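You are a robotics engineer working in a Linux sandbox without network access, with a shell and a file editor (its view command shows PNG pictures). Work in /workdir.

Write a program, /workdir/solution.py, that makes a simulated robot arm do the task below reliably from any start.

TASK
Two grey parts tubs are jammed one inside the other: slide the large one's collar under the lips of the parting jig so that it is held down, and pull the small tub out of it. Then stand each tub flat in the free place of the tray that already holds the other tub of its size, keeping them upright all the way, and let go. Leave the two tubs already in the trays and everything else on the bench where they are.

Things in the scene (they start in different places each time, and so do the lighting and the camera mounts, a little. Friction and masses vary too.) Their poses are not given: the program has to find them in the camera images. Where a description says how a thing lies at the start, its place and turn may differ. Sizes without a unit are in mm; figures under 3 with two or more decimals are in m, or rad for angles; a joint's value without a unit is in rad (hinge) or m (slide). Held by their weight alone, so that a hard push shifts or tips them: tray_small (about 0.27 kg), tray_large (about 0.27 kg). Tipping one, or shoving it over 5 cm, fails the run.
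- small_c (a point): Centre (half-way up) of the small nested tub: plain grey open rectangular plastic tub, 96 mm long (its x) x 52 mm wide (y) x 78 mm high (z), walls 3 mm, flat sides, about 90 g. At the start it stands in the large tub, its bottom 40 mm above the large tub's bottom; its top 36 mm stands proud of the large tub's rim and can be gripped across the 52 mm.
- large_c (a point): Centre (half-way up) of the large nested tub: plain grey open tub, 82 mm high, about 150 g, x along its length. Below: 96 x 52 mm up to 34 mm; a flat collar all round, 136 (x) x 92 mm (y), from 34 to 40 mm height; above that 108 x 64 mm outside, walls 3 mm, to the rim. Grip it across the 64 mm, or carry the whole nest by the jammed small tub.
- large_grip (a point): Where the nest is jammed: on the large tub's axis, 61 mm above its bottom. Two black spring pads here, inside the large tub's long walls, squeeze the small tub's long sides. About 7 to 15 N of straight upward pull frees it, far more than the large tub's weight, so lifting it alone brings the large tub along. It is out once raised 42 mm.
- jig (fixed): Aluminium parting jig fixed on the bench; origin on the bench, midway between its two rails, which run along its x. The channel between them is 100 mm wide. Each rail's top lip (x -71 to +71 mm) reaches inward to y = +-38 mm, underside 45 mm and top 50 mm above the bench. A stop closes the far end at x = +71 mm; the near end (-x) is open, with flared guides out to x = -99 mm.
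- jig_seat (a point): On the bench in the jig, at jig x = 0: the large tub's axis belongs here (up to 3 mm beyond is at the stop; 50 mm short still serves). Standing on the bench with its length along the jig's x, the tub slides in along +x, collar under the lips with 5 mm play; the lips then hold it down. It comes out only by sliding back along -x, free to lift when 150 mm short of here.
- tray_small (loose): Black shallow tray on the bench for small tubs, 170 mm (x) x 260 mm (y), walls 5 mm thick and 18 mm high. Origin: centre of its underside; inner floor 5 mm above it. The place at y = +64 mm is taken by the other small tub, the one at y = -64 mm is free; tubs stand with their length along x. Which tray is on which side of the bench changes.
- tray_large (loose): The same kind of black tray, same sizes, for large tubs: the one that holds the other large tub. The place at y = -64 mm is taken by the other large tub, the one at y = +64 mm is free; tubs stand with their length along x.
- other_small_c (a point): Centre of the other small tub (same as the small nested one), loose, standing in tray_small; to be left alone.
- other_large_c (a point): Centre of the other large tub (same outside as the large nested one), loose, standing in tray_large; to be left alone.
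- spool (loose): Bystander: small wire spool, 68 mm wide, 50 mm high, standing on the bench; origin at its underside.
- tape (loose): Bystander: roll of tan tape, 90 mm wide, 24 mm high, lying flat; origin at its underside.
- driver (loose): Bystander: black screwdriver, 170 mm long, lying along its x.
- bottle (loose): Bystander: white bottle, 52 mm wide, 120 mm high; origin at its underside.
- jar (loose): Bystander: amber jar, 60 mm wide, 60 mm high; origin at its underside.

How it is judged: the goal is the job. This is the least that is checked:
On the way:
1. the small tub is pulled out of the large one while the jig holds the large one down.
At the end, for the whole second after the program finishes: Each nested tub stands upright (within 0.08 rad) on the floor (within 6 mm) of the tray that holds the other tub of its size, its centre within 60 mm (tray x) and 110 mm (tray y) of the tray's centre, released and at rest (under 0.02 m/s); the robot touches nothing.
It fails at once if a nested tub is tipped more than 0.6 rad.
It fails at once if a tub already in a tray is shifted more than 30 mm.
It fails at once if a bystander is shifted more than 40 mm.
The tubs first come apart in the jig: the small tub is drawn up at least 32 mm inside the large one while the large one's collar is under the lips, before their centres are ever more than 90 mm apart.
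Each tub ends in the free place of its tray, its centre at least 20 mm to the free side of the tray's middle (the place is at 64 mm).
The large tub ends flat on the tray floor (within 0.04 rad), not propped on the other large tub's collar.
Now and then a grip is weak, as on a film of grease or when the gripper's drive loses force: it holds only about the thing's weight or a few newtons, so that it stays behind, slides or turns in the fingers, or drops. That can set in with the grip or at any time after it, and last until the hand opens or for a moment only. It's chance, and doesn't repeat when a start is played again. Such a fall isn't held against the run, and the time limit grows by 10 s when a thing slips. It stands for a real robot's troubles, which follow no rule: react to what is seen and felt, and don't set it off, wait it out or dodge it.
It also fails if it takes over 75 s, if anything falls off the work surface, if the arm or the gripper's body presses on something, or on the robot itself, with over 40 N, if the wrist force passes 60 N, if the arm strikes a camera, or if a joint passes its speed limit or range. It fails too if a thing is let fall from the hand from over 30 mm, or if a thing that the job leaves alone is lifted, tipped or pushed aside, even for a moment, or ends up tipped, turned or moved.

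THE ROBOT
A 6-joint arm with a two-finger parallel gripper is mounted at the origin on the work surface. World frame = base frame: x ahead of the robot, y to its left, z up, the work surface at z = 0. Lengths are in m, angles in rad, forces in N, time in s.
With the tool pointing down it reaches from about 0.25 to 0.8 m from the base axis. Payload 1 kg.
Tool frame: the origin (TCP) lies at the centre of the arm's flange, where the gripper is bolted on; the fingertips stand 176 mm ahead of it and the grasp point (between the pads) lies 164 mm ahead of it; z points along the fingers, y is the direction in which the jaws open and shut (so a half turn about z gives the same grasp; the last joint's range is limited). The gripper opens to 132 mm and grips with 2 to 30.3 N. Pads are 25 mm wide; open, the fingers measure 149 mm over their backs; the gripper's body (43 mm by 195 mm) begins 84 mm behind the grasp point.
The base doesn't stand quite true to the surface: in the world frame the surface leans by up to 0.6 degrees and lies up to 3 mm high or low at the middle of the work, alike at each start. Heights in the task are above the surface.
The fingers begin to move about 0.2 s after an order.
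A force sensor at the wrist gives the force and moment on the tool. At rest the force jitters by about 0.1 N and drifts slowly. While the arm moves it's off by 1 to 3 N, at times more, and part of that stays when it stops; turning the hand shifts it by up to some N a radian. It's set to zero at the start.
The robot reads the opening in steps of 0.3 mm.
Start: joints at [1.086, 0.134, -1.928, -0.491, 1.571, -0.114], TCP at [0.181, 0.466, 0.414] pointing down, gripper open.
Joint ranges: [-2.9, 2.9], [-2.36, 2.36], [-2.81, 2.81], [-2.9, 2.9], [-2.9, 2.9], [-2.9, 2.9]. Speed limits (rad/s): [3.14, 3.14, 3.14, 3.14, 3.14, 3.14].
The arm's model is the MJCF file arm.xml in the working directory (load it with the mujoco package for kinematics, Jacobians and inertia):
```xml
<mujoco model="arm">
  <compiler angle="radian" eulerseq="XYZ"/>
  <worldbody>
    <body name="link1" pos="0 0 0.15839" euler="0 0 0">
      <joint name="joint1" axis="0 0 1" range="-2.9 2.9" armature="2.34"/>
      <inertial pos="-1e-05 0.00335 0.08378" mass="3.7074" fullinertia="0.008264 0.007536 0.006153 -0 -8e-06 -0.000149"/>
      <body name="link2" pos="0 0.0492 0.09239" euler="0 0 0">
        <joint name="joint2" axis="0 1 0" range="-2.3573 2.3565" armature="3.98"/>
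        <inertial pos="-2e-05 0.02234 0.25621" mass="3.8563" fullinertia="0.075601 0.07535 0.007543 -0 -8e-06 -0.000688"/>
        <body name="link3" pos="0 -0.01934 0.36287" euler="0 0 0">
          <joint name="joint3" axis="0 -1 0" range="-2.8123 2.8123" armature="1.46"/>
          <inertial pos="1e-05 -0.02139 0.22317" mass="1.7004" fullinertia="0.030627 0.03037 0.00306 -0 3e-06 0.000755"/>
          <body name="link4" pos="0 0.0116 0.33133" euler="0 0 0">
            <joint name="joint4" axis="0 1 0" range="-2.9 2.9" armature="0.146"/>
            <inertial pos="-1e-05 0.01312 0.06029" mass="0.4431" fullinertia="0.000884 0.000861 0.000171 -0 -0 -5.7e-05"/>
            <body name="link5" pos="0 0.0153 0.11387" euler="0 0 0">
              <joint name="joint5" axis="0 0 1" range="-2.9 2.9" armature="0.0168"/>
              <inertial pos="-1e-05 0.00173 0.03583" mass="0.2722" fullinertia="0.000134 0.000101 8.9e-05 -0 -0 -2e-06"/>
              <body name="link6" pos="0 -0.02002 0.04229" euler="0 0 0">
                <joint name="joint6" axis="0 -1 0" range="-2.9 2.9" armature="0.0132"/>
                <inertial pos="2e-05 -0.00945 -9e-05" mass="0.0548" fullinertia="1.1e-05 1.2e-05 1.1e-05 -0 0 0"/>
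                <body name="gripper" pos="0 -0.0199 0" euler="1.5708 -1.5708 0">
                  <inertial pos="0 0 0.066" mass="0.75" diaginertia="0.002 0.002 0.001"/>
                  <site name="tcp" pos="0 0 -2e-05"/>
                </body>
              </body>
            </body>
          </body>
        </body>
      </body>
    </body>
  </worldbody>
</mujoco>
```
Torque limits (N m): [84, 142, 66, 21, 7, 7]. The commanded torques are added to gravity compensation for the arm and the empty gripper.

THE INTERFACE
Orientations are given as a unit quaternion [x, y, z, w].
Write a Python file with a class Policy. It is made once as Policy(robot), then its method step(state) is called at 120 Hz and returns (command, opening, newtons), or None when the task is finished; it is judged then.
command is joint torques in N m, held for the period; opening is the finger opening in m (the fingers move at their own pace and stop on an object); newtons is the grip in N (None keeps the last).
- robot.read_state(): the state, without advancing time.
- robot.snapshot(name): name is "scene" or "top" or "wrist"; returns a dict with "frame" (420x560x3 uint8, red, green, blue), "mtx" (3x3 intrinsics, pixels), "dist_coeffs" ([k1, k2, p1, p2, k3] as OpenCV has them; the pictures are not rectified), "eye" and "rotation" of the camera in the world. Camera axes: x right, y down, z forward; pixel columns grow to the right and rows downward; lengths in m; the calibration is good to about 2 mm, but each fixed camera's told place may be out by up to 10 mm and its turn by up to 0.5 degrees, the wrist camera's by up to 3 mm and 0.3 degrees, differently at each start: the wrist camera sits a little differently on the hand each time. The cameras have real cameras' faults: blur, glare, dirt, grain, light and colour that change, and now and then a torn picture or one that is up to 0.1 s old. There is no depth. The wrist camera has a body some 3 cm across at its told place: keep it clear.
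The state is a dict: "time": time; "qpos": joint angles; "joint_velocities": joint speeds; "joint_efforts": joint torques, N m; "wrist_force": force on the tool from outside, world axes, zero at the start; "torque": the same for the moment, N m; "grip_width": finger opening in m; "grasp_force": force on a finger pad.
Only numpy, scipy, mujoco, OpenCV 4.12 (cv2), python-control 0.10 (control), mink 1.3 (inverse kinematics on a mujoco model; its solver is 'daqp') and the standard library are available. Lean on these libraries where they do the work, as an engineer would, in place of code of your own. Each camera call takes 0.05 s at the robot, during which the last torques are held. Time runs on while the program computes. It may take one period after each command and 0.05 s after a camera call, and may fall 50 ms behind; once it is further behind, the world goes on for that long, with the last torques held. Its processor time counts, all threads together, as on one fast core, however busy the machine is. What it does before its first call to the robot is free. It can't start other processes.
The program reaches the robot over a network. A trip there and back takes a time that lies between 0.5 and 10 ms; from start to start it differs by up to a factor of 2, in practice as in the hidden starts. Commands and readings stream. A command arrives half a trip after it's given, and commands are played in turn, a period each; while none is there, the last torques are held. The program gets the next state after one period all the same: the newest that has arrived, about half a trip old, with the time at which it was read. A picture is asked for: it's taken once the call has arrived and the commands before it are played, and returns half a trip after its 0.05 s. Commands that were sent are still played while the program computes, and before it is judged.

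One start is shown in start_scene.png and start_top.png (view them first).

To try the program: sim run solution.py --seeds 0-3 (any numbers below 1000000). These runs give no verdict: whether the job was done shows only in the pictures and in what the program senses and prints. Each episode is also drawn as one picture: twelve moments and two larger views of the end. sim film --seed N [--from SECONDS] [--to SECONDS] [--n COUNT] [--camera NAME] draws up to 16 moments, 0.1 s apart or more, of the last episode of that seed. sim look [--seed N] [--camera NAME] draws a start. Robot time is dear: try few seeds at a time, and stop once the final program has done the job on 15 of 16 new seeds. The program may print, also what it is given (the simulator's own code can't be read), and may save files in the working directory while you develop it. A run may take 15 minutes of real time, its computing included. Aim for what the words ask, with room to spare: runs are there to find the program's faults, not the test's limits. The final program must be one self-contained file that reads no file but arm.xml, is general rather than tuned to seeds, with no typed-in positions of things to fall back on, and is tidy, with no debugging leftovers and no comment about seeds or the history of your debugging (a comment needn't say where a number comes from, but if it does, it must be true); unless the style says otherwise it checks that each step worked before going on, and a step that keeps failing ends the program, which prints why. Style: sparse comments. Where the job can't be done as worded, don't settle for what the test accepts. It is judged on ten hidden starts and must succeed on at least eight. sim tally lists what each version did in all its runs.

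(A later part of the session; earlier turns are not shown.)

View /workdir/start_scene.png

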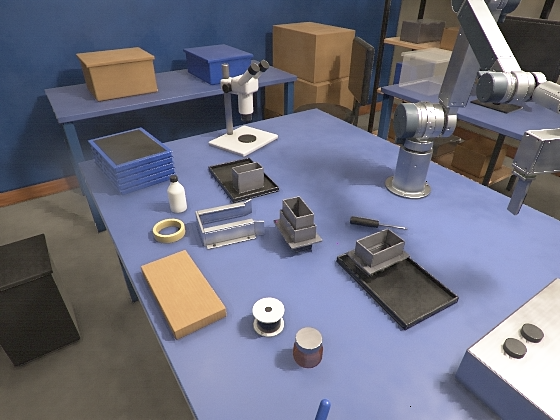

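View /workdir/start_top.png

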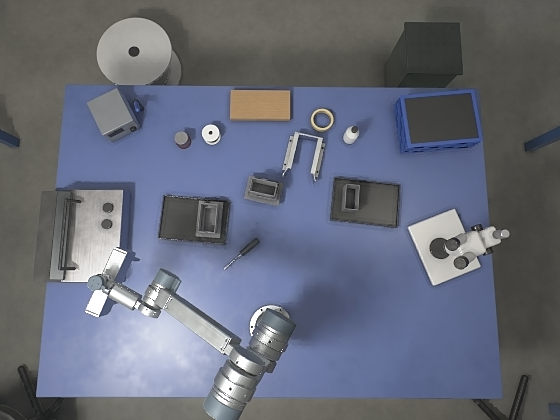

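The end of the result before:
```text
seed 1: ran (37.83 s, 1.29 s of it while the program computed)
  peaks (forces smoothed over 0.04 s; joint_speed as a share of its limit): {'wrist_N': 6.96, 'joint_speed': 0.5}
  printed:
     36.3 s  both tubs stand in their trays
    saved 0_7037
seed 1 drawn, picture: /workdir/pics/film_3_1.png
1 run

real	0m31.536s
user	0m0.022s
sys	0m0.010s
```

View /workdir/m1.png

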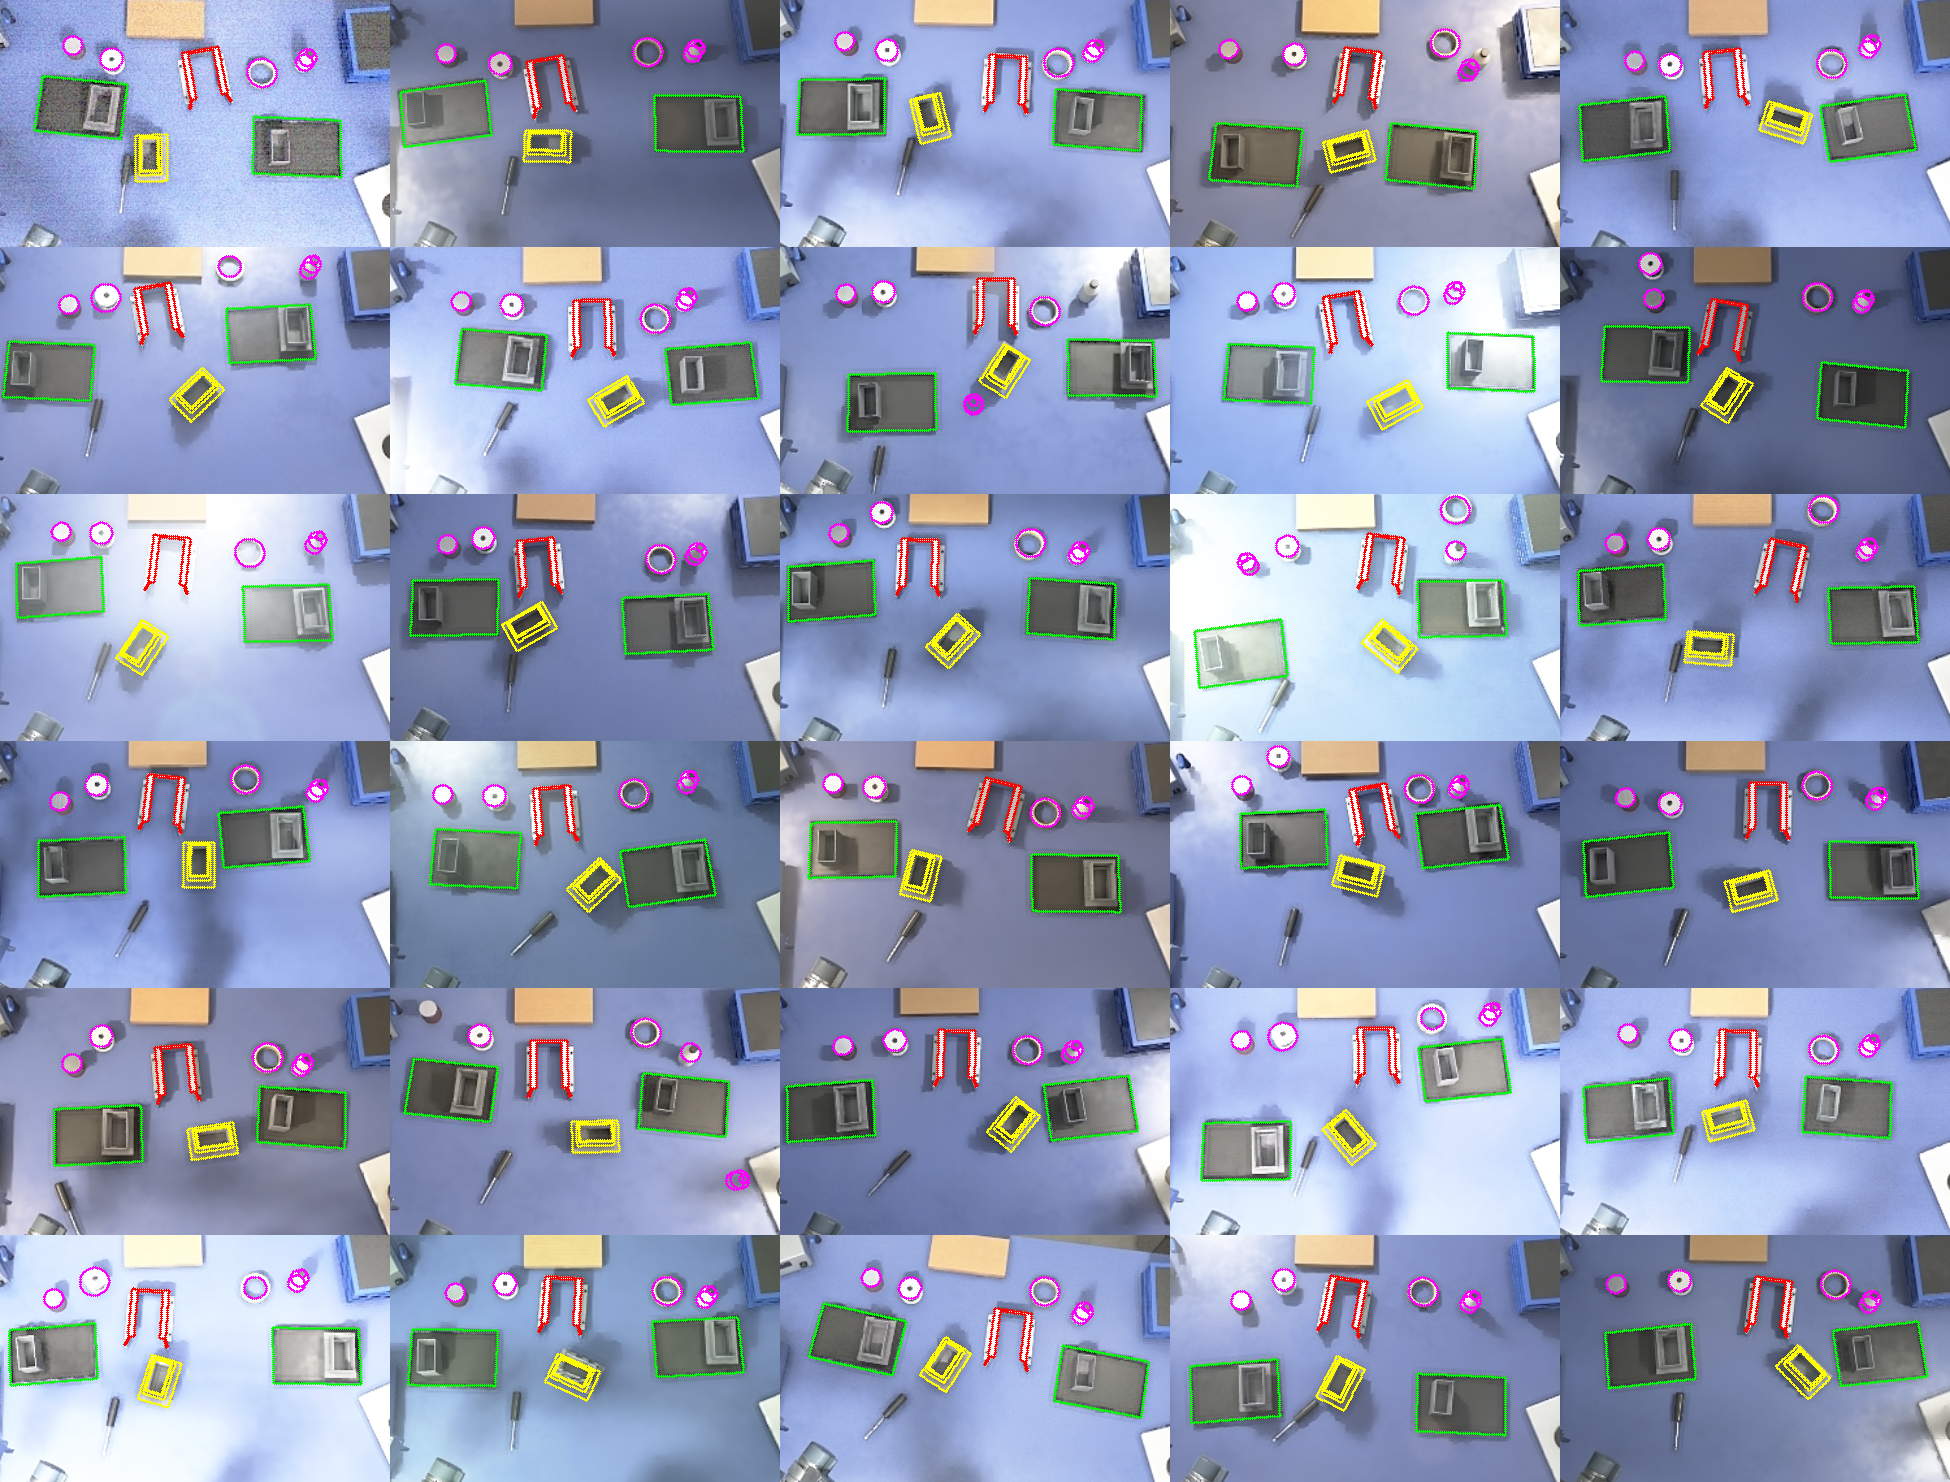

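```bash
cd /workdir; python dev/an.py 0_
```

View /workdir/m0.png

View /workdir/m.png

View /workdir/pics/film_3_1.png

```text
  2.6 tray       q=0.92 n=5 [470.1 225.5  -3.5 -18.1] hand [  57.     2.8 -193.4   12.9] tilt [0.1 1.2]
  2.6 small tub  q=0.62 n=5 [481.9 174.9   2.  -62.5] hand [  70.4  -47.4 -187.9  -31.5] tilt [0.  2.3]
  2.6 large tub  q=0.94 n=5 [468.5 160.7   3.2 -63.1] hand [  57.4  -62.1 -186.7  -32.1] tilt [2.2 0.3]
  4.5 tray       q=0.87 n=5 [ 569.4 -287.    -1.1  111.6] hand [  48.6    5.8 -191.3   -5.3] tilt [-0.3  0.8]
  4.5 small tub  q=0.92 n=5 [ 548.  -218.7    5.5   85.9] hand [  35.3   76.2 -184.6  -31. ] tilt [-0.   0.9]
  4.5 large tub  q=0.54 n=5 [ 553.8 -212.5    2.1   91.9] hand [  41.8   81.7 -188.1  -25. ] tilt [ 0.8 -0.6]
  5.9 jig        q=0.83 n=1 [625.8 -36.1  -1.  126.7] hand [  39.2   21.9 -191.1    5.9] tilt [-0.  -0.1]
  7.8 nest       q=0.74 n=1 [  432.4   -86.5    -0.9 -1507. ] hand [  46.6   14.  -190.8   -8.2] tilt [1.8 4.4]
 10.7 nest       q=0.72 n=1 [ 428.3  -87.6   -1.1 1634.5] hand [  44.1   19.4 -191.2    1.2] tilt [-1.5 -3.9]
 14.6 nest       q=0.65 n=6 [476.2 -53.7  39.8 121.6] hand [  -0.7    1.5 -102.3   -6.4] tilt [-10.7  -3.6]
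 16.2 nest       q=0.68 n=6 [477.8 -55.1  -1.1 131. ] hand [  -0.3    1.4 -103.    -1.5] tilt [-4.3 -4.2]
 18.5 nest       q=0.65 n=6 [628.6 -35.4   1.  121.4] hand [   5.5    1.9 -102.3   -7.1] tilt [-9.4 -0.5]
 20.0 small tub  q=0.70 n=1 [623.  -35.7  96.7 128.8] hand [ -0.2   2.  -62.4   0.1] tilt [-8.6 -0.2]
 22.2 small tub  q=0.78 n=1 [ 577.1 -353.5   39.6  102.9] hand [ -0.2  -1.2 -63.   -7.7] tilt [-8.3 -0.1]
 24.7 small tub  q=0.84 n=1 [ 576.3 -347.4    7.   117.9] hand [  44.8   17.8 -182.8    6.1] tilt [ 0. -0.]
 26.1 large tub  q=0.73 n=1 [622.8 -34.1   0.2 139.1] hand [  39.3   17.  -190.    16.2] tilt [1.1 0.1]
 28.2 large tub  q=0.75 n=1 [628.6 -31.7   1.  131.2] hand [  6.    2.3 -69.5  -7.1] tilt [-7.  0.]
 30.5 large tub  q=0.79 n=1 [472.1 -56.2   0.7 129.9] hand [  1.    1.7 -70.8  -3.6] tilt [ 5.6 -0.8]
 33.7 large tub  q=0.79 n=1 [475.  289.5  40.7 -18.4] hand [  4.7   1.5 -70.3  -3.2] tilt [14.9 -1.7]
 36.3 large tub  q=0.91 n=1 [467.3 290.1   2.5 -23. ] hand [  41.    15.7 -187.4   -4.2] tilt [ 2.2 -0.9]
```

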